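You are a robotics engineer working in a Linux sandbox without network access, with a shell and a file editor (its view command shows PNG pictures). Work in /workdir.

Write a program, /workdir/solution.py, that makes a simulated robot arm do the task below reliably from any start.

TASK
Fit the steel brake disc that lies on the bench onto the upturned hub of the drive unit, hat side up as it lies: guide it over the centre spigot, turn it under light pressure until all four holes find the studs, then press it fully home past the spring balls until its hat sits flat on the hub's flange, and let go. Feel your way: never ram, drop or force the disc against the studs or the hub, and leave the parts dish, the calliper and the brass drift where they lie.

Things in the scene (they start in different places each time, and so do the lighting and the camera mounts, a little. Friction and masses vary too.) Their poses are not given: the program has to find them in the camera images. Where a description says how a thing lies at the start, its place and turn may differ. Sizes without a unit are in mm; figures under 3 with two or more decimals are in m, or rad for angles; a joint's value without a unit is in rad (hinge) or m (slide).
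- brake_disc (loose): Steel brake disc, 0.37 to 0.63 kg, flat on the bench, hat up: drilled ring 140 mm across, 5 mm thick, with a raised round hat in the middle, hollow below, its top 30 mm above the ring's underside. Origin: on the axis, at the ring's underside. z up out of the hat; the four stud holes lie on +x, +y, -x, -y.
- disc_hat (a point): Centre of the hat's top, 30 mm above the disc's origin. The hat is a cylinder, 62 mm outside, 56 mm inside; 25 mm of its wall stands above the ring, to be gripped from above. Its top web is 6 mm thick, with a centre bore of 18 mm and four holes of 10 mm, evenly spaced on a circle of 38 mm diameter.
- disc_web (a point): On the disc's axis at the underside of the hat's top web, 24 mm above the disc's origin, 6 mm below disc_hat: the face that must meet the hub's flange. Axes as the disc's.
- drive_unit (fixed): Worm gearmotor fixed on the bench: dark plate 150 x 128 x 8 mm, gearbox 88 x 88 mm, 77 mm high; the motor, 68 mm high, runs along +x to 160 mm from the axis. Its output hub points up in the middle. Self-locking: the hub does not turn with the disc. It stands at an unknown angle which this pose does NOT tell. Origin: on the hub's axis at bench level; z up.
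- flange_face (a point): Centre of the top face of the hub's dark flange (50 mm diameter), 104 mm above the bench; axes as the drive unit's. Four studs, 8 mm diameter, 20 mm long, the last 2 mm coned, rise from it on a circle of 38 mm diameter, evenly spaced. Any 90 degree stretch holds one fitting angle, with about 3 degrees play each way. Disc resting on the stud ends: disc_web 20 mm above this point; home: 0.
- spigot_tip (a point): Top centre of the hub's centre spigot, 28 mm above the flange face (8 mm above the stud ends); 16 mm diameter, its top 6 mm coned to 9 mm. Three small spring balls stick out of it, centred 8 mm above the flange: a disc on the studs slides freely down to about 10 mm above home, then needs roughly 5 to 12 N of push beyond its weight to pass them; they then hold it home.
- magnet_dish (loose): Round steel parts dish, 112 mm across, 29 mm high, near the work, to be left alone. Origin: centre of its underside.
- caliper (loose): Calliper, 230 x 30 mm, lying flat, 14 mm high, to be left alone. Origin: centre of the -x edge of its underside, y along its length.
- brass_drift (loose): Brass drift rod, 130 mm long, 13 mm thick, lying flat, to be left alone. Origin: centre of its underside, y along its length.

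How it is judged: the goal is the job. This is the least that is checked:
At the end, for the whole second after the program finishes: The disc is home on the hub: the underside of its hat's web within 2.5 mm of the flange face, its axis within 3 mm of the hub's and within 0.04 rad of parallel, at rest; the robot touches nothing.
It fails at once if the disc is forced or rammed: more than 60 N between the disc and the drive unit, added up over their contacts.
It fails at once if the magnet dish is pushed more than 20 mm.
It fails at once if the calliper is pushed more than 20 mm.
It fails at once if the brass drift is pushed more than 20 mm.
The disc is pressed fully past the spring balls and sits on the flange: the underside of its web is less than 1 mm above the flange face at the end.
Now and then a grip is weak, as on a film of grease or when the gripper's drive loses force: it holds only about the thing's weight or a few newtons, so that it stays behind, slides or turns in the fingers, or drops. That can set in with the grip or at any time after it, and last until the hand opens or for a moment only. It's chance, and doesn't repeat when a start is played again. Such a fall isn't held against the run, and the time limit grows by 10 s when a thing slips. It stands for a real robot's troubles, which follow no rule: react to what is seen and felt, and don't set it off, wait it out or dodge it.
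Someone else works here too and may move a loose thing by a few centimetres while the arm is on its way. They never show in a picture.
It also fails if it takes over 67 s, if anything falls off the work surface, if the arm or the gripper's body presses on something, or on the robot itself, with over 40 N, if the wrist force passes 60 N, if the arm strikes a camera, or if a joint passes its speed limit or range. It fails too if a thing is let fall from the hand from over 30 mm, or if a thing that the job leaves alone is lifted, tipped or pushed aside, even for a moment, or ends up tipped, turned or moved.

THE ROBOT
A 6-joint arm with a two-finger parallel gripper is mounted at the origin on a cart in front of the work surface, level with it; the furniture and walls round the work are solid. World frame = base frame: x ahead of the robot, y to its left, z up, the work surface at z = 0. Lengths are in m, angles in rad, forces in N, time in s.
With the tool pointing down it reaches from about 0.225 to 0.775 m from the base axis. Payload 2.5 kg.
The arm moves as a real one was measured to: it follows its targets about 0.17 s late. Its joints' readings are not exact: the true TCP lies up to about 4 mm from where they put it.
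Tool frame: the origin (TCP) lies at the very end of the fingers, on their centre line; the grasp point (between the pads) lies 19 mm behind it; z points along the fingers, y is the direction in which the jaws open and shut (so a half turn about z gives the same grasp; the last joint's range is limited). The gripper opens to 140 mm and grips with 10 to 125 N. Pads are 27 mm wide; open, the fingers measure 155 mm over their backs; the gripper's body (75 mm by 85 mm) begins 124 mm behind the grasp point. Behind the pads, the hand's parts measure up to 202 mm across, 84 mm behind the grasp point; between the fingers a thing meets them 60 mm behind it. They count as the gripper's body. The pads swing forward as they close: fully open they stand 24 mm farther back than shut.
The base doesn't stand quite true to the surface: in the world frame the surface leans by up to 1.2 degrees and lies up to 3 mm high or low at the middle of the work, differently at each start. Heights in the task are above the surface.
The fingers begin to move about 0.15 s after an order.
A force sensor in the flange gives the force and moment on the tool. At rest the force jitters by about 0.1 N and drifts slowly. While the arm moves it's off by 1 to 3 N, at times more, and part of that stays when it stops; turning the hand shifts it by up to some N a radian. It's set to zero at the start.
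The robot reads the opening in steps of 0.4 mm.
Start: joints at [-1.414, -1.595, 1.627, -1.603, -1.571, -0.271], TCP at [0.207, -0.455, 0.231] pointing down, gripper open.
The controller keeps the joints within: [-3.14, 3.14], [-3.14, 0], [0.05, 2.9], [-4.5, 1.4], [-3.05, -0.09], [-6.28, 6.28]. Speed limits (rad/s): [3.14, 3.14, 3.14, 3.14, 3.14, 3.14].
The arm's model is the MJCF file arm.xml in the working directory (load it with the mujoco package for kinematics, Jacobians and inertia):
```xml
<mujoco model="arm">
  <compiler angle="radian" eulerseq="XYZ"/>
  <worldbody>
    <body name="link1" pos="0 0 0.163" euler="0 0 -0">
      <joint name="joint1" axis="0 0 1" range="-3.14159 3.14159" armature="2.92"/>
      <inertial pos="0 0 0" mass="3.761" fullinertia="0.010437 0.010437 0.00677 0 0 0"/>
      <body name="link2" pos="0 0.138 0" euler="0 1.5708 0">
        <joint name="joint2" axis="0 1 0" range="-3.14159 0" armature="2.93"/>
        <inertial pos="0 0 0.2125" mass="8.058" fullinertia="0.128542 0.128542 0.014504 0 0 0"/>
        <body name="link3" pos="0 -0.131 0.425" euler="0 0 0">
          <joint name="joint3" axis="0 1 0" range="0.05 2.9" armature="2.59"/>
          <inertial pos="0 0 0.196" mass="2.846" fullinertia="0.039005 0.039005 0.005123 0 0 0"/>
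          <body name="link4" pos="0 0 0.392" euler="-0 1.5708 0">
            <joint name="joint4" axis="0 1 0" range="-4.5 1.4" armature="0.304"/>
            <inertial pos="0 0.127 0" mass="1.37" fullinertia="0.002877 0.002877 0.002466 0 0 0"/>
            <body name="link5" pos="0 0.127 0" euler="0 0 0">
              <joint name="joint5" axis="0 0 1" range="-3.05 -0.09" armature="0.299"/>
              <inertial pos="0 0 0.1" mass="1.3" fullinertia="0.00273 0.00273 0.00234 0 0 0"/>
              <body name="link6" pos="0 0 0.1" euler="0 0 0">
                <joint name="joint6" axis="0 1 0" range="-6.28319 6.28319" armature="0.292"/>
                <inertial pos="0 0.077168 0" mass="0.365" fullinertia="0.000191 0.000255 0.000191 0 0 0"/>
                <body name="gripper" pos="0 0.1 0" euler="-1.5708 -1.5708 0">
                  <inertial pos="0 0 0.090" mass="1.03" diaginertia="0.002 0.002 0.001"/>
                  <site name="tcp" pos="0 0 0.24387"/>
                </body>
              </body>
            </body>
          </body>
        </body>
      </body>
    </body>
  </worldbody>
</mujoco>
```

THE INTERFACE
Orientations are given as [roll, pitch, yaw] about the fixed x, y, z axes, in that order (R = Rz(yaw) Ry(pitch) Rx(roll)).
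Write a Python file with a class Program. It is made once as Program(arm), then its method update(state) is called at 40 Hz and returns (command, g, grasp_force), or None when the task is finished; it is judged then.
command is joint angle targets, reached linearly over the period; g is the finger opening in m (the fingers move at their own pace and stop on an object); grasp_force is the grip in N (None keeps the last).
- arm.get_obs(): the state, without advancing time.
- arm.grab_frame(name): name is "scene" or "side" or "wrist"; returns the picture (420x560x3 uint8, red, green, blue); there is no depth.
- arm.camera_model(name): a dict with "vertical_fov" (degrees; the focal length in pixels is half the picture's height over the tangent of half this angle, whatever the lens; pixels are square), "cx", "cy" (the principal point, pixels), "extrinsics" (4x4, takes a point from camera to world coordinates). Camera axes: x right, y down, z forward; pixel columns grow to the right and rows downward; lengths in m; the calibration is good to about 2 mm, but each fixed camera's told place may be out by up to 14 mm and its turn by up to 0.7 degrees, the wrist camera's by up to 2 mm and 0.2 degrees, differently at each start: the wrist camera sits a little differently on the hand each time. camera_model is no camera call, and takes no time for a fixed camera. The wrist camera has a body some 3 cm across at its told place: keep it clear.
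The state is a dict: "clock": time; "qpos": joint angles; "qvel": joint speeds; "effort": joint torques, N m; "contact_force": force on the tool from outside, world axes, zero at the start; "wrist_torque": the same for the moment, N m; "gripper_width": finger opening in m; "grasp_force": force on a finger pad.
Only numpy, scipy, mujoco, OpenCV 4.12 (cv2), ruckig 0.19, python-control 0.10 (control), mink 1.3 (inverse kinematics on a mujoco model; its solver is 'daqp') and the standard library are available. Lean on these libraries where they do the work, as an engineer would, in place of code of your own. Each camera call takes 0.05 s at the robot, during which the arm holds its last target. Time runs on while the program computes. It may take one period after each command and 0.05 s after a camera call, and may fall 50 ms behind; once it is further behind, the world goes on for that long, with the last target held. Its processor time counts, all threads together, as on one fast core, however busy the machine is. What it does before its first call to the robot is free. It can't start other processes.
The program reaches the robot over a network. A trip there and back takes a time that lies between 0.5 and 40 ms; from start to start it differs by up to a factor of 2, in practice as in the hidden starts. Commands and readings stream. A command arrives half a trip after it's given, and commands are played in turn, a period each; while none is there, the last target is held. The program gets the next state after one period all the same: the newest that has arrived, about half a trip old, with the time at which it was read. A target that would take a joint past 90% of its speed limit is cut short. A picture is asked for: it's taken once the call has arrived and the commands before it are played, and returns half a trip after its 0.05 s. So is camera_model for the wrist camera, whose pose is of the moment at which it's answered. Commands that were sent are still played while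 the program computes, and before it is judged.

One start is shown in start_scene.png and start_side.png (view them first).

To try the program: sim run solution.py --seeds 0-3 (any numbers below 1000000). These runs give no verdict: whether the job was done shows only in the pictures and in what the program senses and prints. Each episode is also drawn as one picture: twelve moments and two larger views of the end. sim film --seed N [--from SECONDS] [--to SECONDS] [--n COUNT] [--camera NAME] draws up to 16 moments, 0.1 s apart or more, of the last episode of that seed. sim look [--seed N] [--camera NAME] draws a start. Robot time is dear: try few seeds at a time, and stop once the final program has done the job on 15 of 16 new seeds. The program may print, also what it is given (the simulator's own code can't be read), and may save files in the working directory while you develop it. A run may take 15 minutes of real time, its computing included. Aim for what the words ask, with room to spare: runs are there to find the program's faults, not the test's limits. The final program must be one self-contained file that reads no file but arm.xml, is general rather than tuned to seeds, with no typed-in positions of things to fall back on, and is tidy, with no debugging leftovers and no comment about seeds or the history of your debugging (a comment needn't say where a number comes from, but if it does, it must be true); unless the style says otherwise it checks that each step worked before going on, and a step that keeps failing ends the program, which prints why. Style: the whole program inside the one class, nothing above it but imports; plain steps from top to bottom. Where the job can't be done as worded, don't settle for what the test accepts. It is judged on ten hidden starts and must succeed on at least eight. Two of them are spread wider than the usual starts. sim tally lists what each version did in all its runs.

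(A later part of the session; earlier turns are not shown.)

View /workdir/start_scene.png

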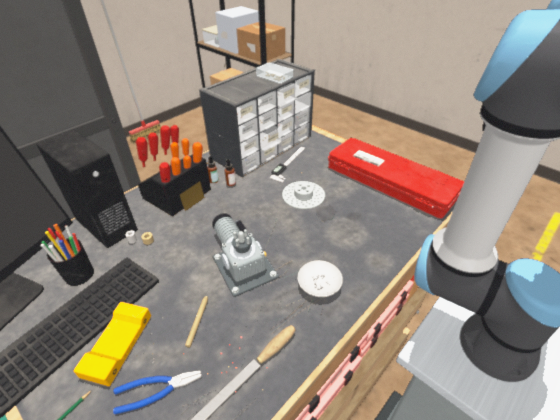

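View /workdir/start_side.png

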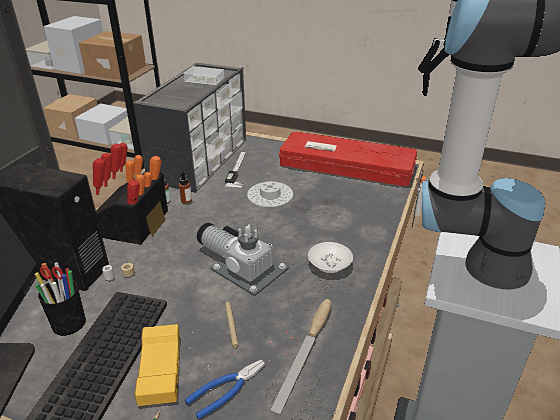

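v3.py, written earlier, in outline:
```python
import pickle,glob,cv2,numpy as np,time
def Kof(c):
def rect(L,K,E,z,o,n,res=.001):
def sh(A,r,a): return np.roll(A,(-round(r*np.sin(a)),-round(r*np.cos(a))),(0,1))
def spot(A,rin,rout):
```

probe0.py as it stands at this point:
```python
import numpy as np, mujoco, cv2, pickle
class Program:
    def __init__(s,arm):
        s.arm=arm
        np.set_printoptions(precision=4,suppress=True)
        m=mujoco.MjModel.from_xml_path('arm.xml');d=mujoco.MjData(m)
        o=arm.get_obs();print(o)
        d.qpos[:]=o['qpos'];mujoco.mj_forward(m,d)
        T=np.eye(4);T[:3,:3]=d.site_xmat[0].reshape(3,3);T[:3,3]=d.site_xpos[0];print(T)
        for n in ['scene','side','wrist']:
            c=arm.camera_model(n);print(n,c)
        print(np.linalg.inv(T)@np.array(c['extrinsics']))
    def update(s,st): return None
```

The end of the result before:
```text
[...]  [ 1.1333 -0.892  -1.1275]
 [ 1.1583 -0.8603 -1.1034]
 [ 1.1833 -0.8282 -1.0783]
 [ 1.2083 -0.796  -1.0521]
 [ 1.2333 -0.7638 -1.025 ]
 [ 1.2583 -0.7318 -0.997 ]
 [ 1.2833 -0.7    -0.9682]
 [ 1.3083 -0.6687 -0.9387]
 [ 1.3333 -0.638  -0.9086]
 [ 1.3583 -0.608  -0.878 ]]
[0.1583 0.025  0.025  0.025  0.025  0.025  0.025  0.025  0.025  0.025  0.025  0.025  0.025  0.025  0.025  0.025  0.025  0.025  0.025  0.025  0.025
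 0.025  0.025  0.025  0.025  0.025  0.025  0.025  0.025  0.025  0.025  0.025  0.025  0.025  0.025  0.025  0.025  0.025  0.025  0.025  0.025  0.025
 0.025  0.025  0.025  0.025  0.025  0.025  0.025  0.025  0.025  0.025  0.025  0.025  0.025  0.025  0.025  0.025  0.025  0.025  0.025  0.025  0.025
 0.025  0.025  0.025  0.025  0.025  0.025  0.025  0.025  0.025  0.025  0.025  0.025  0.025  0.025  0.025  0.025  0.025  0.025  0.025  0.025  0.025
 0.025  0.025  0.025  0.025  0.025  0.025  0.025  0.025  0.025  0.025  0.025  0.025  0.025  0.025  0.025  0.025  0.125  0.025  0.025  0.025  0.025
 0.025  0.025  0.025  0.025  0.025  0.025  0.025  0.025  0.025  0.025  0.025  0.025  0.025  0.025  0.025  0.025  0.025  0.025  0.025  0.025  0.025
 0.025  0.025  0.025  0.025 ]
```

```bash
cd /workdir; cat > v4.py <<'E'
from v3 import *
from scipy.spatial.transform import Rotation as Rot
from scipy.optimize import least_squares
from scipy.ndimage import map_coordinates
def circ(lst):
    P=[];N=[];I=[]
    for i,(x,y,z,r,n,sg) in enumerate(lst):
        a=np.arange(n)*2*np.pi/n;u=np.c_[np.cos(a),np.sin(a),0*a]
        P.append([x,y,z]+r*u);N.append(sg*u);I+=[i]*n
    return np.vstack(P),np.vstack(N),np.array(I)
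four=[(.019,0),(0,.019),(-.019,0),(0,-.019)]
DISC=circ([(x,y,0,.005,20,1) for x,y in four]+[(0,0,0,.009,32,1),(0,0,-.025,.07,90,-1)])
HUB=circ([(x,y,.02,.0026,16,-1) for x,y in four]+[(0,0,.028,.0045,24,-1),(0,0,0,.025,48,1)])
def proj(s,X):
    E=s['c']['extrinsics'];Y=(X-E[:3,3])@E[:3,:3]@Kof(s['c']).T;return Y[:,:2]/Y[:,2:]
def fit(views,model,p,R,tilt):
    P,N,I=model;x=np.zeros(7)
    def pose(x): return p+x[:3]*1e-3,Rot.from_rotvec(np.radians(x[3:6])).as_matrix()@R
    for w in (4,3,2,2):
        obs=[];pp,RR=pose(x)
        for s in views:
            g=s['im'].mean(2)
            u=proj(s,P@RR.T+pp);n=proj(s,(P+1e-4*N)@RR.T+pp)-u;n/=np.linalg.norm(n,axis=1)[:,None]
            t=np.arange(-w-.5,w+.51,.25);U=u[:,None]+t[None,:,None]*n[:,None]
            pr=map_coordinates(g,[U[...,1],U[...,0]],order=1,mode='nearest')
            d=pr[:,4:]-pr[:,:-4];t=t[2:-2]
            k=d.argmax(1);m=d.max(1);wt=np.maximum(d-.6*m[:,None],0)*(abs(t-t[k][:,None])<1.3)+1e-9
            off=(wt*t).sum(1)/wt.sum(1);ok=(m>8)&(k>0)&(k<len(t)-1)
            obs.append((s,u+off[:,None]*n,n,ok))
        def res(x):
            pp,RR=pose(x);X=P@RR.T+pp
            return np.concatenate([(((proj(s,X)-e)*n).sum(1)+x[6])[ok] for s,e,n,ok in obs]+[x[3:5]/tilt])
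        r=least_squares(res,x,loss='cauchy',f_scale=.3,max_nfev=8);x=r.x
    e=r.fun[:-2];ii=np.concatenate([I[o[3]] for o in obs])
    return pose(x)[0],x[3:],np.mean(abs(e)<.6)*len(e)/len(P)/len(views),np.array([np.median(e[ii==i]) for i in range(6)]).round(2)
for k,f in enumerate(sorted(glob.glob('d/p1*'))):
    S,L=pickle.load(open(f,'rb'))
    for s in [S[2]]+S[6:]:
        _,x,y,a=find(s,'disc')[0];t=time.time()
        print(s['tag'],a,*fit([s],DISC,np.array([x,y,.03]),Rot.from_euler('z',a,degrees=True).as_matrix(),10),time.time()-t)
    _,x,y,a=find(S[4],'hub')[0]
    for v in [[2],[3],[4],[5],[6],[4,5],[3,4,5],[4,6]]:
        print(v,a,*fit([S[i] for i in v],HUB,np.array([x,y,.104]),Rot.from_euler('z',a,degrees=True).as_matrix(),3))
E
python v4.py
```

```text
over 52 [ 0.5449 -0.1062  0.0186] [ 0.7693  0.1697  0.0572 -0.4686] 1.0 [ 0.02  0.08  0.16  0.03 -0.13 -0.01] 0.03510689735412598
mid 52 [ 0.5452 -0.1057  0.0221] [ 0.7162  0.2137  0.0547 -0.2839] 0.995049504950495 [ 0.09  0.16 -0.05 -0.12 -0.05 -0.02] 0.03742408752441406
disc1 52 [ 0.563  -0.1135  0.0218] [ 0.8885  0.118   0.025  -0.3466] 1.0 [ 0.05  0.07  0.04  0.06 -0.11 -0.01] 0.039019107818603516
disc2 52 [ 0.5632 -0.1134  0.0222] [ 0.8221  0.1648  0.0431 -0.3173] 1.0 [ 0.03  0.09  0.09  0.07 -0.14 -0.01] 0.03397989273071289
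disc3 52 [ 0.563  -0.1133  0.0225] [ 0.7938  0.2497 -0.0175 -0.3104] 1.0 [ 0.02  0.11  0.09  0.05 -0.11 -0.  ] 0.03327608108520508
[2] 76 [0.6109 0.2136 0.1031] [ 0.3707  0.2764 -0.3613 -0.3667] 0.8308823529411765 [-0.09 -0.06  0.1  -0.18  0.11 -0.14]
[3] 76 [0.6107 0.2136 0.1024] [ 0.3812  0.7733 -0.4921 -0.461 ] 0.9044117647058824 [ 0.06  0.06 -0.   -0.05  0.04 -0.07]
[4] 76 [0.6112 0.2138 0.1018] [ 1.0346  0.2881 -0.2892 -0.6203] 0.8602941176470589 [ 0.01  0.11  0.04 -0.04 -0.04 -0.05]
[5] 76 [0.6119 0.2144 0.105 ] [ 0.9727 -0.6865 -0.4693 -0.5275] 0.7720588235294118 [ 0.14 -0.5   0.03  0.13 -0.02 -0.22]
[6] 76 [0.6116 0.2137 0.1029] [ 0.2782  0.2107 -0.3471 -0.4552] 0.7794117647058824 [-0.08 -0.02  0.17 -0.17  0.08 -0.06]
[4, 5] 76 [0.6112 0.2139 0.1027] [ 0.7223  0.0706 -0.3518 -0.5881] 0.7941176470588235 [ 0.05  0.04  0.02  0.08 -0.03 -0.17]
[3, 4, 5] 76 [0.611  0.2137 0.102 ] [ 0.6882  0.3446 -0.3663 -0.5278] 0.8137254901960785 [ 0.08  0.03  0.1   0.03  0.06 -0.27]
[4, 6] 76 [0.6112 0.2137 0.1031] [ 0.4339  0.5299 -0.2891 -0.5144] 0.8014705882352942 [ 0.02  0.11  0.03 -0.28 -0.04 -0.01]
over 72 [ 0.5264 -0.1458  0.0245] [ 0.0381  1.3438 -1.6359 -0.2973] 1.0 [ 0.09  0.01  0.    0.04 -0.07 -0.  ] 0.037703514099121094
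mid 68 [ 0.5268 -0.146   0.0265] [ 0.023   1.3652  2.5406 -0.2083] 1.0 [-0.01  0.07  0.08  0.   -0.04 -0.  ] 0.03578805923461914
disc1 72 [ 0.5277 -0.1447  0.027 ] [ 0.0919  1.288  -1.4644 -0.2151] 1.0 [ 0.03  0.06  0.03  0.06 -0.07 -0.  ] 0.036055564880371094
disc2 72 [ 0.528  -0.1448  0.0275] [ 0.0919  1.3352 -1.5076 -0.1161] 1.0 [ 0.04  0.09  0.04  0.07 -0.09 -0.01] 0.03692984580993652
disc3 72 [ 0.5278 -0.1448  0.0278] [ 0.0628  1.4698 -1.6415 -0.1317] 0.9455445544554455 [ 0.1  -0.24 -0.1   0.09 -0.01  0.  ] 0.03645014762878418
[2] 8 [0.6209 0.2641 0.104 ] [-0.3977  2.556   1.2624 -0.1915] 0.75 [-0.2  -0.09  0.06 -0.    0.09 -0.17]
[3] 8 [0.622  0.2652 0.1007] [ 0.2753  2.535   0.9675 -0.2513] 0.9558823529411765 [-0.12  0.04  0.03 -0.06  0.14 -0.01]
[4] 8 [0.6226 0.2652 0.0998] [ 0.4005  2.1264  0.9861 -0.4346] 0.9411764705882353 [-0.21  0.01  0.01 -0.01  0.09 -0.  ]
[5] 8 [0.6226 0.2653 0.0995] [ 0.4049  1.7     0.9056 -0.4839] 0.9117647058823529 [ 0.   -0.04 -0.1  -0.02  0.09 -0.01]
[6] 8 [0.6225 0.2646 0.102 ] [-0.4346  1.6916  0.9678 -0.2269] 0.6838235294117647 [-0.02  0.12 -0.01  0.01 -0.05 -0.01]
[4, 5] 8 [0.6226 0.2653 0.1   ] [ 0.4812  2.0111  0.9727 -0.4722] 0.9264705882352942 [-0.07  0.02 -0.01  0.01  0.1   0.  ]
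[3, 4, 5] 8 [0.6225 0.2653 0.0993] [ 0.4252  2.0886  0.9525 -0.3616] 0.9191176470588235 [-0.13  0.01  0.01  0.02  0.09 -0.05]
[4, 6] 8 [0.6224 0.265  0.1016] [ 0.0625  2.1966  1.0236 -0.3725] 0.7683823529411765 [-0.13  0.04 -0.06 -0.08  0.05  0.11]
```

```bash
cd /workdir; cat > solution.py <<'E'
import cv2
import mink
import mujoco
import numpy as np
import ruckig
from scipy.ndimage import map_coordinates
from scipy.optimize import least_squares
from scipy.spatial.transform import Rotation


class Program:
    """Fits the brake disc onto the hub: wrist camera to find both, wrist force to guide it home.

    Poses are 4x4 matrices. The disc's frame is at the centre of its hat's top, the hub's at
    the centre of the flange face; in both, z is up the axis and x points at a hole or stud.
    The steps are generators that yield once per control period.
    """

    DT = 0.025
    HAT_TOP, HAT_WALL, WEB = 0.030, 0.025, 0.006
    FLANGE, STUD, SPIGOT, BOLT_RADIUS = 0.104, 0.020, 0.028, 0.019
    OPEN, GRIP = 0.100, 80.0

    def __init__(self, arm):
        self.arm = arm
        model = mujoco.MjModel.from_xml_path("arm.xml")
        self.measured = mink.Configuration(model)
        self.commanded = mink.Configuration(model)
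        self.task = mink.FrameTask("tcp", "site", 1.0, 1.0)
        bolts = self.BOLT_RADIUS * np.array([(1, 0), (0, 1), (-1, 0), (0, -1)])
        self.disc_edges = self.circles([(x, y, 0, 0.005, 20, 1) for x, y in bolts]
                                       + [(0, 0, 0, 0.009, 32, 1), (0, 0, -self.HAT_WALL, 0.070, 90, -1)])
        self.hub_edges = self.circles([(x, y, self.STUD, 0.0026, 16, -1) for x, y in bolts]
                                      + [(0, 0, self.SPIGOT, 0.0045, 24, -1), (0, 0, 0, 0.025, 48, 1)])

        self.state = arm.get_obs()
        camera = arm.camera_model("wrist")
        focal = 210 / np.tan(np.radians(camera["vertical_fov"]) / 2)
        self.lens = np.array([[focal, 0, camera["cx"]], [0, focal, camera["cy"]], [0, 0, 1]])
        self.target = self.tool()
        self.mount = np.linalg.inv(self.target) @ np.array(camera["extrinsics"])
        self.commanded.update(self.state["qpos"])
        self.opening = 0.140
        self.zero = np.zeros(3)
        self.steps = self.job()

    def update(self, state):
        self.state = state
        try:
            next(self.steps)
        except StopIteration:
            return None
        except RuntimeError as reason:
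            print(f"Stopped at {state['clock']:.1f} s: {reason}")
            return None
        self.task.set_target(mink.SE3.from_matrix(self.target))
        for _ in range(2):
            step = mink.solve_ik(self.commanded, [self.task], 1.0, "daqp", 1e-8)
            self.commanded.integrate_inplace(step, 1.0)
        return self.commanded.q.copy(), self.opening, self.GRIP

    # ---------------------------------------------------------------- the job

    def job(self):
        down = self.pose(rotation=Rotation.from_euler("x", np.pi).as_matrix())
        yield from self.move(self.pose([0.49, 0.04, 0.38]) @ down, 0.7)
        view = yield from self.look()
        disc, q = self.fit([view], self.disc_edges, self.spot(view, "disc", self.pose([.55, 0, .03]), 0.45)[0][1], 10)
        print("disc", q, disc[:3, 3])
        hub = self.spot(view, "hub", self.pose([.55, 0, self.FLANGE]), 0.45)[0][1]
        level = self.upright(disc)
        views = []
        for off, z in [([-0.066, -0.014], 0.055), ([-0.02, 0], 0.035)]:
            yield from self.move(self.pose(hub[:3, 3] + [*off, z], level) @ down, 0.5)
            views.append((yield from self.look()))
            if len(views) == 1:
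                s, hub = self.spot(views[0], "hub", self.pose(hub[:3, 3], level), 0.06)[0]
            hub, q = self.fit(views, self.hub_edges, hub, 0.1)
            print("hub", s, q, hub[:3, 3])
        self.opening = self.OPEN
        seat = self.pose(hub[:3, 3], level) @ down
        for z in (0.10, 0.012):
            grasp = self.nearest_quarter(disc @ np.linalg.inv(hub) @ seat, disc, down)
            yield from self.move(self.pose(z * disc[:3, 2]) @ grasp, 0.5)
            view = yield from self.look()
            s, disc = self.spot(view, "disc", self.pose(disc[:3, 3], level), 0.10)[0]
            disc, q = self.fit([view], self.disc_edges, disc, 10)
            print("disc", s, q, disc[:3, 3], disc[:3, 2])
        grasp = self.nearest_quarter(disc @ np.linalg.inv(hub) @ seat, disc, down)
        yield from self.move(self.pose(-0.024 * disc[:3, 2]) @ grasp, 0.05)
        view = yield from self.look()
        self.opening = 0.0
        yield from self.wait(1.0)
        held = np.linalg.inv(self.tool()) @ disc
        for lift in (0, 0.03, 0.12):
            if lift:
                yield from self.move(self.pose([0, 0, lift]) @ self.target, 0.2)
            view = yield from self.look()
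            disc, q = self.fit([view], self.disc_edges, self.tool() @ held, 10)
            held = np.linalg.inv(self.tool()) @ disc
            print("held", q, held[:3, 3], held[:3, 2], self.state["gripper_width"], self.state["contact_force"])
        for h in (0.062, 0.033):
            goal = self.nearest_quarter(hub @ self.pose([0, 0, h + self.WEB]) @ np.linalg.inv(held), hub, down)
            yield from self.move(goal, 0.3 if h > .05 else 0.04)
            view = yield from self.look()
            disc, q = self.fit([view], self.disc_edges, self.tool() @ held, 10)
            held = np.linalg.inv(self.tool()) @ disc
            print("held", q, held[:3, 3], held[:3, 2], self.state["gripper_width"], self.state["contact_force"])
        self.zero = self.state["contact_force"]
        self.held, self.hub = held, hub
        for i in range(500):
            f = self.state["contact_force"] - self.zero
            h = (np.linalg.inv(hub) @ self.tool() @ held)[2, 3] - self.WEB
            if i % 4 == 0:
                print(round(h * 1000, 2), f.round(1))
            if f[2] > 20:
                break
            self.target = self.pose(-0.004 * self.DT * hub[:3, 2]) @ self.target
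            yield
        self.target = self.pose(0.0008 * hub[:3, 2]) @ self.target
        yield from self.wait(0.6)
        view = yield from self.look()
        self.opening = self.OPEN
        yield from self.wait(0.7)
        yield from self.move(self.pose([0, 0, 0.06]) @ self.target, 0.2)
        view = yield from self.look()
        disc, q = self.fit([view], self.disc_edges, self.spot(view, "disc", hub @ self.pose([0, 0, self.WEB]), 0.05)[0][1], 10)
        print("end", q, (np.linalg.inv(hub) @ disc)[:3])

    # ---------------------------------------------------------------- motion

    def tool(self):
        self.measured.update(self.state["qpos"])
        return self.measured.get_transform_frame_to_world("tcp", "site").as_matrix()

    def wait(self, seconds):
        for _ in range(round(seconds / self.DT)):
            yield

    def move(self, goal, speed):
        start = self.target
        shift = goal[:3, 3] - start[:3, 3]
        turn = Rotation.from_matrix(goal[:3, :3] @ start[:3, :3].T).as_rotvec()
        length, angle = np.linalg.norm(shift) + 1e-5, np.linalg.norm(turn) + 1e-5
        path, profile = ruckig.InputParameter(1), ruckig.Trajectory(1)
        path.current_position, path.target_position = [0.0], [1.0]
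        path.max_velocity = [min(speed / length, 1.5 / angle)]
        path.max_acceleration = [min(1.2 / length, 4.0 / angle)]
        path.max_jerk = [min(8.0 / length, 30.0 / angle)]
        ruckig.Ruckig(1).calculate(path, profile)
        for time in np.arange(self.DT, profile.duration + self.DT, self.DT):
            done = profile.at_time(min(time, profile.duration))[0][0]
            self.target = self.pose(start[:3, 3] + done * shift,
                                    Rotation.from_rotvec(done * turn).as_matrix() @ start[:3, :3])
            yield

    # ---------------------------------------------------------------- vision

    def look(self):
        yield from self.wait(0.4)
        picture = self.arm.grab_frame("wrist")
        self.state = self.arm.get_obs()
        return picture.astype(np.float32), self.lens @ np.linalg.inv(self.tool() @ self.mount)[:3]

    def spot(self, view, thing, plane, reach):
        picture, projection = view
        shade = np.log(picture.min(axis=2) + 15)
        half = round(reach * 1000) + 35

        def shifted(image, radius, angle):
            return np.roll(image, (-round(radius * np.sin(angle)), -round(radius * np.cos(angle))), (0, 1))

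        def blobs(sign, height, blur, radius):
            grid = np.array([[0.001, 0, -0.001 * half], [0, 0.001, -0.001 * half], [0, 0, height], [0, 0, 1]])
            flat = sign * cv2.warpPerspective(shade, projection @ plane @ grid, (2 * half, 2 * half),
                                              flags=cv2.INTER_LINEAR | cv2.WARP_INVERSE_MAP,
                                              borderMode=cv2.BORDER_REPLICATE)
            around = np.sort([shifted(flat, radius, a) for a in np.arange(8) * np.pi / 4], axis=0)
            return np.clip(cv2.GaussianBlur(flat, (0, 0), blur) - around[4:].mean(axis=0), -0.1, 0.5)

        if thing == "hub":
            outer, middle = blobs(1, self.STUD, 0.8, 5), blobs(1, self.SPIGOT, 1.5, 8)
        else:
            outer, middle = blobs(-1, 0, 2, 7), blobs(-1, 0, 4, 11.5)
        best, best_angle = np.zeros_like(middle), np.zeros_like(middle)
        for angle in np.radians(np.arange(0, 90, 4)):
            five = np.array([middle] + [shifted(outer, 1000 * self.BOLT_RADIUS, angle + k * np.pi / 2)
                                        for k in range(4)])
            score = (five.mean(axis=0) + five.min(axis=0)) / 2
            best_angle[score > best] = angle
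            best = np.maximum(best, score)
        found = []
        for _ in range(3):
            _, score, _, (x, y) = cv2.minMaxLoc(best)
            found.append((score, plane @ self.pose([0.001 * (x - half), 0.001 * (y - half), 0]) @ self.spin(best_angle[y, x])))
            cv2.circle(best, (x, y), 20, 0, -1)
        return found

    def fit(self, views, edges, guess, tilt):
        points, normals = edges

        def posed(x):
            return self.pose(guess[:3, 3] + 0.001 * x[:3],
                             Rotation.from_rotvec(x[3:6], degrees=True).as_matrix() @ guess[:3, :3])

        def pixels(projection, pose, model):
            image = model @ (projection @ pose).T
            return image[:, :2] / image[:, 2:]

        def misfit(x):
            pose = posed(x)
            return np.concatenate([((pixels(projection, pose, model) - edge) * normal).sum(axis=1) + x[6]
                                   for projection, model, edge, normal in matches] + [x[3:5] / tilt])

        x = np.zeros(7)
        for span in (4, 3, 2, 2):
            matches = []
            for picture, projection in views:
                expected = pixels(projection, posed(x), points)
                normal = pixels(projection, posed(x), points + 1e-4 * normals) - expected
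                normal /= np.linalg.norm(normal, axis=1, keepdims=True)
                along = np.arange(-span - 0.5, span + 0.51, 0.25)
                line = expected[:, None] + along[None, :, None] * normal[:, None]
                profile = map_coordinates(picture.mean(axis=2), [line[..., 1], line[..., 0]], order=1, mode="nearest")
                rise, along = profile[:, 4:] - profile[:, :-4], along[2:-2]
                peak, steepest = rise.argmax(axis=1), rise.max(axis=1)
                weight = np.maximum(rise - 0.6 * steepest[:, None], 0) * (abs(along - along[peak, None]) < 1.3) + 1e-9
                edge = expected + (weight @ along / weight.sum(axis=1))[:, None] * normal
                seen = (steepest > 8) & (peak > 0) & (peak < len(along) - 1)
                matches.append((projection, points[seen], edge[seen], normal[seen]))
            result = least_squares(misfit, x, loss="cauchy", f_scale=0.3, max_nfev=8)
            x = result.x
        return posed(x), np.sum(abs(result.fun[:-2]) < 0.6) / (len(points) * len(views))

    # ---------------------------------------------------------------- geometry

    @staticmethod
    def circles(rows):
        points, normals = [], []
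        for x, y, z, radius, count, bright_side in rows:
            angle = np.arange(count) * 2 * np.pi / count
            outward = np.column_stack([np.cos(angle), np.sin(angle), np.zeros((count, 2))])
            points.append([x, y, z, 1] + radius * outward)
            normals.append(bright_side * outward)
        return np.vstack(points), np.vstack(normals)

    @staticmethod
    def pose(position=(0, 0, 0), rotation=np.eye(3)):
        matrix = np.eye(4)
        matrix[:3, 3], matrix[:3, :3] = position, rotation
        return matrix

    def spin(self, angle):
        return self.pose(rotation=Rotation.from_euler("z", angle).as_matrix())

    @staticmethod
    def upright(pose):
        return Rotation.align_vectors([pose[:3, 2]], [[0, 0, 1]])[0].as_matrix()

    def nearest_quarter(self, tool, axis, wanted):
        options = [axis @ self.spin(k * np.pi / 2) @ np.linalg.inv(axis) @ tool for k in range(4)]
        return max(options, key=lambda option: option[:3, 0] @ wanted[:3, 0])
E
cat > mkdev.py <<'E'
import sys
src=open('solution.py').read().replace('class Program:','class Base:')
src+='''

import pickle,time as _t
np.set_printoptions(precision=4,suppress=True,linewidth=150)
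class Program(Base):
    def __init__(s,arm):
        s.log=[];s.shots=[];s.fits=[]
        super().__init__(arm)
        s.id=f"{arm.camera_model('scene')['extrinsics'][0][3]:.5f}"
        print('id',s.id)
    def look(s,*a,**k):
        v=yield from super().look(*a,**k)
        s.shots.append(dict(t=s.state['clock'],im=v[0].astype('u1'),P=v[1],tool=s.tool()))
        return v
    def fit(s,views,edges,guess,*a,**k):
        r=super().fit(views,edges,guess,*a,**k)
        kind='hub' if edges is s.hub_edges else 'disc'
        s.fits.append((len(s.shots)-1,kind,guess,r))
        if VERB:
            h=np.linalg.inv(s.tool())@r[0]
            print(f"  {s.state['clock']:.1f} #{len(s.shots)-1} {kind} q={r[1]:.2f}",(r[0][:3,3]*1e3).round(1),np.degrees(r[0][:2,2]).round(1),round(np.degrees(np.arctan2(r[0][1,0],r[0][0,0]))%90,1),'tool',(h[:3,3]*1e3).round(1),np.degrees(h[:2,2]).round(1))
        return r
    def update(s,st):
        r=super().update(st)
        s.log.append((st,s.target.copy(),s.tool(),s.opening,np.array(s.zero)))
        if r is None or len(s.log)%400==0 or st['clock']>65 and len(s.log)%40==0:
            pickle.dump(dict(log=s.log,shots=s.shots,fits=s.fits,hub=getattr(s,'hub',None),held=getattr(s,'held',None)),open(f'd/r_{s.id}.pk','wb'))
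        return r
'''
src+='VERB=%s\n'%('-v' in sys.argv)
for a in sys.argv[1:]:
    if a.endswith('.py'): src+=open(a).read()
open('dev.py','w').write(src)
E
python mkdev.py; sim run dev.py --seeds 1,3
```

```text
seed 1: ran (30.56 s, 0.95 s of it while the program computed)
  peaks (forces smoothed over 0.04 s; joint_speed as a share of its limit): {'wrist_N': 17.55, 'joint_speed': 0.52}
  printed:
    id 0.09497
    disc 1.0 [ 0.526  -0.146   0.0242]
    hub 0.15927501022815704 0.9117647058823529 [0.6227 0.2652 0.0994]
    hub 0.15927501022815704 0.8823529411764706 [0.6228 0.2654 0.1   ]
    disc 0.5 0.9900990099009901 [ 0.5287 -0.1437  0.0278] [ 0.0225 -0.0015  0.9997]
    disc 0.3989761471748352 0.9257425742574258 [ 0.5292 -0.1438  0.0281] [ 0.0248 -0.0029  0.9997]
    held 0.8415841584158416 [ 0.0002 -0.0015 -0.0234] [ 0.0034  0.009  -1.    ] 0.057985999999999996 [1.1928 2.3628 9.3715]
    held 0.8415841584158416 [ 0.0002 -0.0015 -0.0233] [ 0.0009  0.0096 -1.    ] 0.057985999999999996 [ 1.2799  2.0538 -4.264 ]
    held 0.8168316831683168 [ 0.0001 -0.0015 -0.0234] [ 0.0003  0.0098 -1.    ] 0.057985999999999996 [ 1.5489  2.5265 -5.1841]
    held 0.8366336633663366 [ 0.0002 -0.0016 -0.0237] [ 0.0015  0.0089 -1.    ] 0.057985999999999996 [ 1.0105  3.0646 -4.2074]
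    held 0.8316831683168316 [ 0.0002 -0.0016 -0.0236] [ 0.0024  0.0075 -1.    ] 0.057985999999999996 [ 1.3331  3.6452 -4.2823]
    32.33 [0. 0. 0.]
    32.3 [-0.1 -0.3  0. ]
    32.15 [0.4 0.  0.1]
    31.83 [0.3 0.1 0.1]
    31.47 [0.  0.2 0.3]
    31.07 [ 0.  -0.2  0.3]
    30.67 [ 0.2 -0.3  0. ]
    30.27 [ 0.3 -0.3  0.6]
    29.88 [-0.1 -0.5  0.6]
    29.48 [-0.3 -0.2  0.6]
    29.08 [ 0.  -0.5 -0.1]
    28.68 [0.3 0.2 0.3]
    28.27 [ 0.3 -0.6  0.3]
    27.88 [ 0.2 -0.5  0.1]
    27.48 [ 0.1 -0.6  0.2]
    27.07 [-0.1 -0.8  0.2]
    26.68 [-0.  -0.8  0.1]
    26.28 [ 0.2 -0.8  0. ]
    25.88 [ 0.1 -0.7  0.2]
    25.48 [ 0.2 -0.6  0.2]
    25.08 [-0.1 -0.5  0.1]
    24.68 [-0.1 -0.6 -0.3]
    24.28 [ 0.1 -0.4 -0.1]
    23.87 [ 0.2 -0.1  0.1]
    23.48 [-0.5 -0.6  0.3]
    23.08 [-0.2 -0.2 -0.3]
    22.68 [ 0.  -0.1 -0.3]
    22.28 [ 0.1 -0.6 -0.1]
    21.88 [ 0.  -0.5 -0.2]
    21.47 [ 0.1 -0.6 -0.1]
    21.08 [ 0.2 -0.4 -0.3]
    20.67 [ 0.1 -0.6  0.4]
    20.27 [ 0.1 -0.9  0.2]
    19.88 [ 0.3 -0.4  0.1]
    19.47 [-0.  -0.3  0.3]
    19.08 [ 0.1 -0.4  0.2]
    18.68 [ 0.6 -0.6 -0.1]
    18.28 [ 0.5 -0.3  0.1]
    17.87 [-0.  -0.4 -0. ]
    17.47 [-0.1 -0.6  0.2]
    17.08 [-0.2 -0.4  0.5]
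    16.67 [-0.  -0.2  0.4]
    16.28 [-0.1 -0.6  0.6]
    15.87 [-0.1 -0.1  0.1]
    15.48 [ 0.4 -0.1  0.3]
    15.08 [ 0.3 -0.1  0.3]
    14.68 [ 0.4 -0.4  0.1]
    14.28 [ 0.  -0.   0.3]
    13.87 [-0.2 -0.1  0.5]
    13.48 [-0.   0.   0.2]
    13.08 [ 0.1 -0.2  0.2]
    12.68 [ 0.1 -0.1  0.5]
    12.28 [ 0.2 -0.1  0.3]
    11.88 [0.  0.2 0.3]
    11.48 [0.2 0.6 0.3]
    11.1 [ 0.4 -0.1  0.9]
    10.79 [0.7 0.  1.5]
    10.51 [ 1.  -0.4  2.6]
    10.29 [ 0.9 -0.2  4.4]
    10.07 [ 0.4 -0.2  5.7]
    9.86 [ 0.1 -0.6  7.8]
    9.65 [ 0.3 -0.3  9.1]
    9.21 [ 0.4 -0.   6.6]
    8.45 [1.8 0.6 2.7]
    7.79 [1.7 0.1 1.4]
    7.34 [1.3 0.3 1.4]
    6.93 [ 1.2 -0.1  1.6]
    6.53 [1.7 0.1 1.5]
    6.14 [1.2 0.  1.7]
    5.74 [ 1.2 -0.1  1.5]
    5.34 [1.5 0.1 1.6]
    4.94 [ 1.7 -0.1  1.5]
    4.54 [1.4 0.1 1.7]
    4.14 [1.6 0.  1.4]
    3.71 [ 1.8 -0.2  0.8]
    3.19 [ 1.8  0.1 -0.4]
    2.62 [ 2.4  0.  -1.8]
    2.11 [ 3.   0.2 -3.5]
    1.63 [ 2.7  1.1 -3.5]
    1.28 [ 1.3  0.5 -1.5]
    0.99 [ 0.9  0.3 -0.3]
    0.87 [-0.1  0.3  3.9]
    0.8 [-0.9  0.3  6.6]
    0.73 [-1.2  0.  10.1]
    0.66 [-1.8 -0.4 13. ]
    0.59 [-2.5 -0.5 16.1]
    0.52 [-2.7 -0.9 19.3]
    end 0.7376237623762376 [[ 1.     -0.0021 -0.0065 -0.0001]
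     [ 0.0021  0.9999  0.0103 -0.    ]
     [ 0.0065 -0.0103  0.9999  0.0084]]
seed 3: ran (30.42 s, 0.93 s of it while the program computed)
  peaks (forces smoothed over 0.04 s; joint_speed as a share of its limit): {'wrist_N': 16.52, 'joint_speed': 0.67}; upsets: ['brake_disc was moved 25 mm at 6.1 s']
  printed:
    id 0.05289
    disc 0.8564356435643564 [ 0.51   -0.0584  0.0205]
    hub 0.2745381295681 0.8235294117647058 [0.5904 0.2287 0.1017]
    hub 0.2745381295681 0.5808823529411765 [0.5904 0.2288 0.1014]
    disc 0.43599262833595276 0.9306930693069307 [ 0.4988 -0.038   0.0221] [-0.0053 -0.0017  1.    ]
    disc 0.35646408796310425 0.8514851485148515 [ 0.4992 -0.0382  0.0216] [-0.0057  0.0029  1.    ]
    held 0.6831683168316832 [ 0.     -0.0002 -0.0236] [-0.0001  0.0119 -0.9999] 0.058352999999999995 [-1.6084 -1.0703 10.3519]
    held 0.698019801980198 [-0.     -0.0002 -0.023 ] [ 0.0002  0.008  -1.    ] 0.057985999999999996 [-1.0531 -0.3906 -6.6898]
    held 0.5643564356435643 [ 0.     -0.0002 -0.0237] [-0.0014  0.0138 -0.9999] 0.057985999999999996 [-1.4329 -0.1048 -6.6799]
    held 0.6039603960396039 [ 0.0003 -0.0003 -0.0236] [ 0.0096  0.0061 -0.9999] 0.057985999999999996 [-1.0193  0.198  -6.4488]
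    held 0.504950495049505 [ 0.0005 -0.0003 -0.0241] [ 0.0182  0.0052 -0.9998] 0.057985999999999996 [-1.6449  0.5898 -6.5166]
    32.8 [0. 0. 0.]
    32.78 [ 0.2 -0.4  0.3]
    32.62 [ 0.3 -0.  -0.3]
    32.31 [ 0.5 -0.6  0.2]
    31.94 [ 0.5 -0.2  0.3]
    31.55 [ 0.1 -0.2  0.6]
    31.14 [ 0.5 -0.3  0.3]
    30.75 [ 0.6 -0.1  0.2]
    30.35 [0.3 0.3 0.2]
    29.95 [ 0.7 -0.1  0.3]
    29.55 [ 0.8 -0.2  0.3]
    29.15 [ 0.6 -0.6  0.3]
    28.75 [ 0.9 -0.8  0.1]
    28.35 [ 1.1 -0.5  0.4]
    27.95 [ 1.1 -0.5  0.5]
    27.55 [ 0.6 -0.3  0.5]
    27.14 [ 0.8 -0.7  0.5]
    26.75 [ 1.  -0.7  0.3]
    26.35 [ 1.  -0.5  0.3]
    25.95 [ 0.7 -0.3  0.4]
    25.54 [ 1.2 -0.5  0.7]
    25.15 [ 0.8 -0.6  0.4]
    24.75 [ 0.7 -0.6 -0.2]
    24.35 [ 0.8 -0.5  0.6]
    23.96 [ 0.8 -0.8  0.6]
    23.56 [ 0.8 -0.5  0.8]
    23.14 [ 0.9 -0.6  0.4]
    22.75 [ 0.7 -0.7  0.8]
    22.35 [ 1.1 -0.5  0.6]
    21.95 [ 1.1 -0.3  0.5]
    21.56 [ 0.8 -0.4  0.7]
    21.16 [ 0.7 -0.6  0.5]
    20.76 [ 0.6 -0.3  0.1]
    20.35 [ 0.5 -0.2  0.2]
    19.95 [ 0.5 -0.5  0.5]
    19.55 [ 0.3 -0.3  0.4]
    19.15 [ 1.  -0.2  0.4]
    18.75 [ 0.5 -0.3  0.5]
    18.35 [ 0.  -0.5  0.3]
    17.95 [ 0.7 -0.5  0.2]
    17.55 [ 0.6 -0.2  0.3]
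    17.15 [ 0.6 -0.1  0.1]
    16.75 [ 0.8 -0.2  0.5]
    16.35 [ 0.5 -0.1  0.7]
    15.95 [ 0.8 -0.6  0. ]
    15.56 [ 0.6 -0.6  0.6]
    15.15 [ 0.3 -0.6  0.2]
    14.76 [ 0.6 -0.6  0.4]
    14.35 [ 1.  -0.7  0.5]
    13.96 [ 0.7 -0.5  0.4]
    13.55 [ 0.6 -0.1  0.7]
    13.16 [ 1.2 -0.3  0.3]
    12.76 [ 0.7 -0.7  0.2]
    12.35 [ 0.9 -0.5  0.2]
    11.96 [ 0.7 -0.   0.7]
    11.56 [ 0.8 -0.3  0.3]
    11.16 [ 0.6 -0.2  0.8]
    10.75 [ 1.  -0.5  0.3]
    10.35 [ 1.3 -0.4  0.8]
    9.96 [ 1.  -0.3  0.2]
    9.56 [ 0.9 -0.2  1. ]
    9.16 [ 1.  -0.2  0.4]
    8.83 [ 1.3 -0.3  1.5]
    8.54 [1.8 0.2 1.9]
    8.25 [ 2.1 -0.1  3.2]
    8.04 [2.  0.  5.4]
    7.82 [ 1.3 -0.1  7.1]
    7.62 [0.7 0.1 9. ]
    7.26 [1.2 0.3 7.3]
    6.61 [2.  0.6 3.8]
    5.94 [2.8 0.6 2.3]
    5.46 [2.7 0.3 2. ]
    5.04 [2.7 0.2 1.6]
    4.64 [2.5 0.5 2. ]
    4.24 [2.7 0.5 1.4]
    3.84 [2.4 0.5 2.1]
    3.45 [2.7 0.2 1.7]
    3.04 [2.6 0.  2. ]
    2.64 [ 2.5 -0.   1.8]
    2.25 [2.7 0.4 1.5]
    1.84 [2.9 0.4 1.2]
    1.38 [2.9 0.9 0.6]
    0.85 [ 3.   0.2 -1. ]
    0.31 [ 3.5  0.9 -2.9]
    -0.13 [ 3.8  0.9 -2.6]
    -0.52 [ 4.3  0.9 -2.5]
    -0.94 [ 3.1  0.3 -2.2]
    -1.15 [1.3 0.  2.6]
    -1.24 [ 0.1 -0.   6.3]
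    -1.33 [-0.6 -0.4  9.5]
    -1.41 [-1.6 -1.  13.1]
    -1.48 [-2.4 -1.  16.8]
    -1.57 [-3.4 -1.1 20.2]
    end 0.5792079207920792 [[ 1.      0.0045 -0.0004  0.0003]
     [-0.0045  1.     -0.0013 -0.0003]
     [ 0.0004  0.0013  1.      0.0069]]
seed 1 drawn, picture: /workdir/pics/film_6_1.png
seed 3 drawn, picture: /workdir/pics/film_6_3.png
2 run
```

View /workdir/pics/film_6_3.png

```bash
cd /workdir; cat > sh.py <<'E'
import pickle,sys,cv2,numpy as np
from solution import Program as P
bolts=.019*np.array([(1,0),(0,1),(-1,0),(0,-1)])
M=dict(disc=P.circles([(x,y,0,.005,10,1) for x,y in bolts]+[(0,0,0,.009,12,1),(0,0,-.025,.07,30,-1)])[0],hub=P.circles([(x,y,.02,.0026,6,-1) for x,y in bolts]+[(0,0,.028,.0045,8,-1),(0,0,0,.025,16,1)])[0])
D=pickle.load(open(f'd/r_{sys.argv[1]}.pk','rb'))
idx=[int(a) for a in sys.argv[2:]] or range(len(D['shots']))
I=[]
for i in idx:
    s=D['shots'][i];im=s['im'][...,::-1].copy()
    for j,k,g,r in D['fits']:
        if j==i:
            u=M[k]@(s['P']@r[0]).T
            for p in u[:,:2]/u[:,2:]: cv2.circle(im,(int(p[0]*16),int(p[1]*16)),8,(0,0,255),-1,cv2.LINE_AA,4)
    cv2.putText(im,f"#{i} {s['t']:.1f}",(5,410),0,.7,(0,255,0),2);I.append(im)
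while len(I)%4: I.append(I[0]*0)
cv2.imwrite('m.png',np.vstack([np.hstack(I[i:i+4]) for i in range(0,len(I),4)]))
E
python sh.py 0.05289
```

View /workdir/m.png

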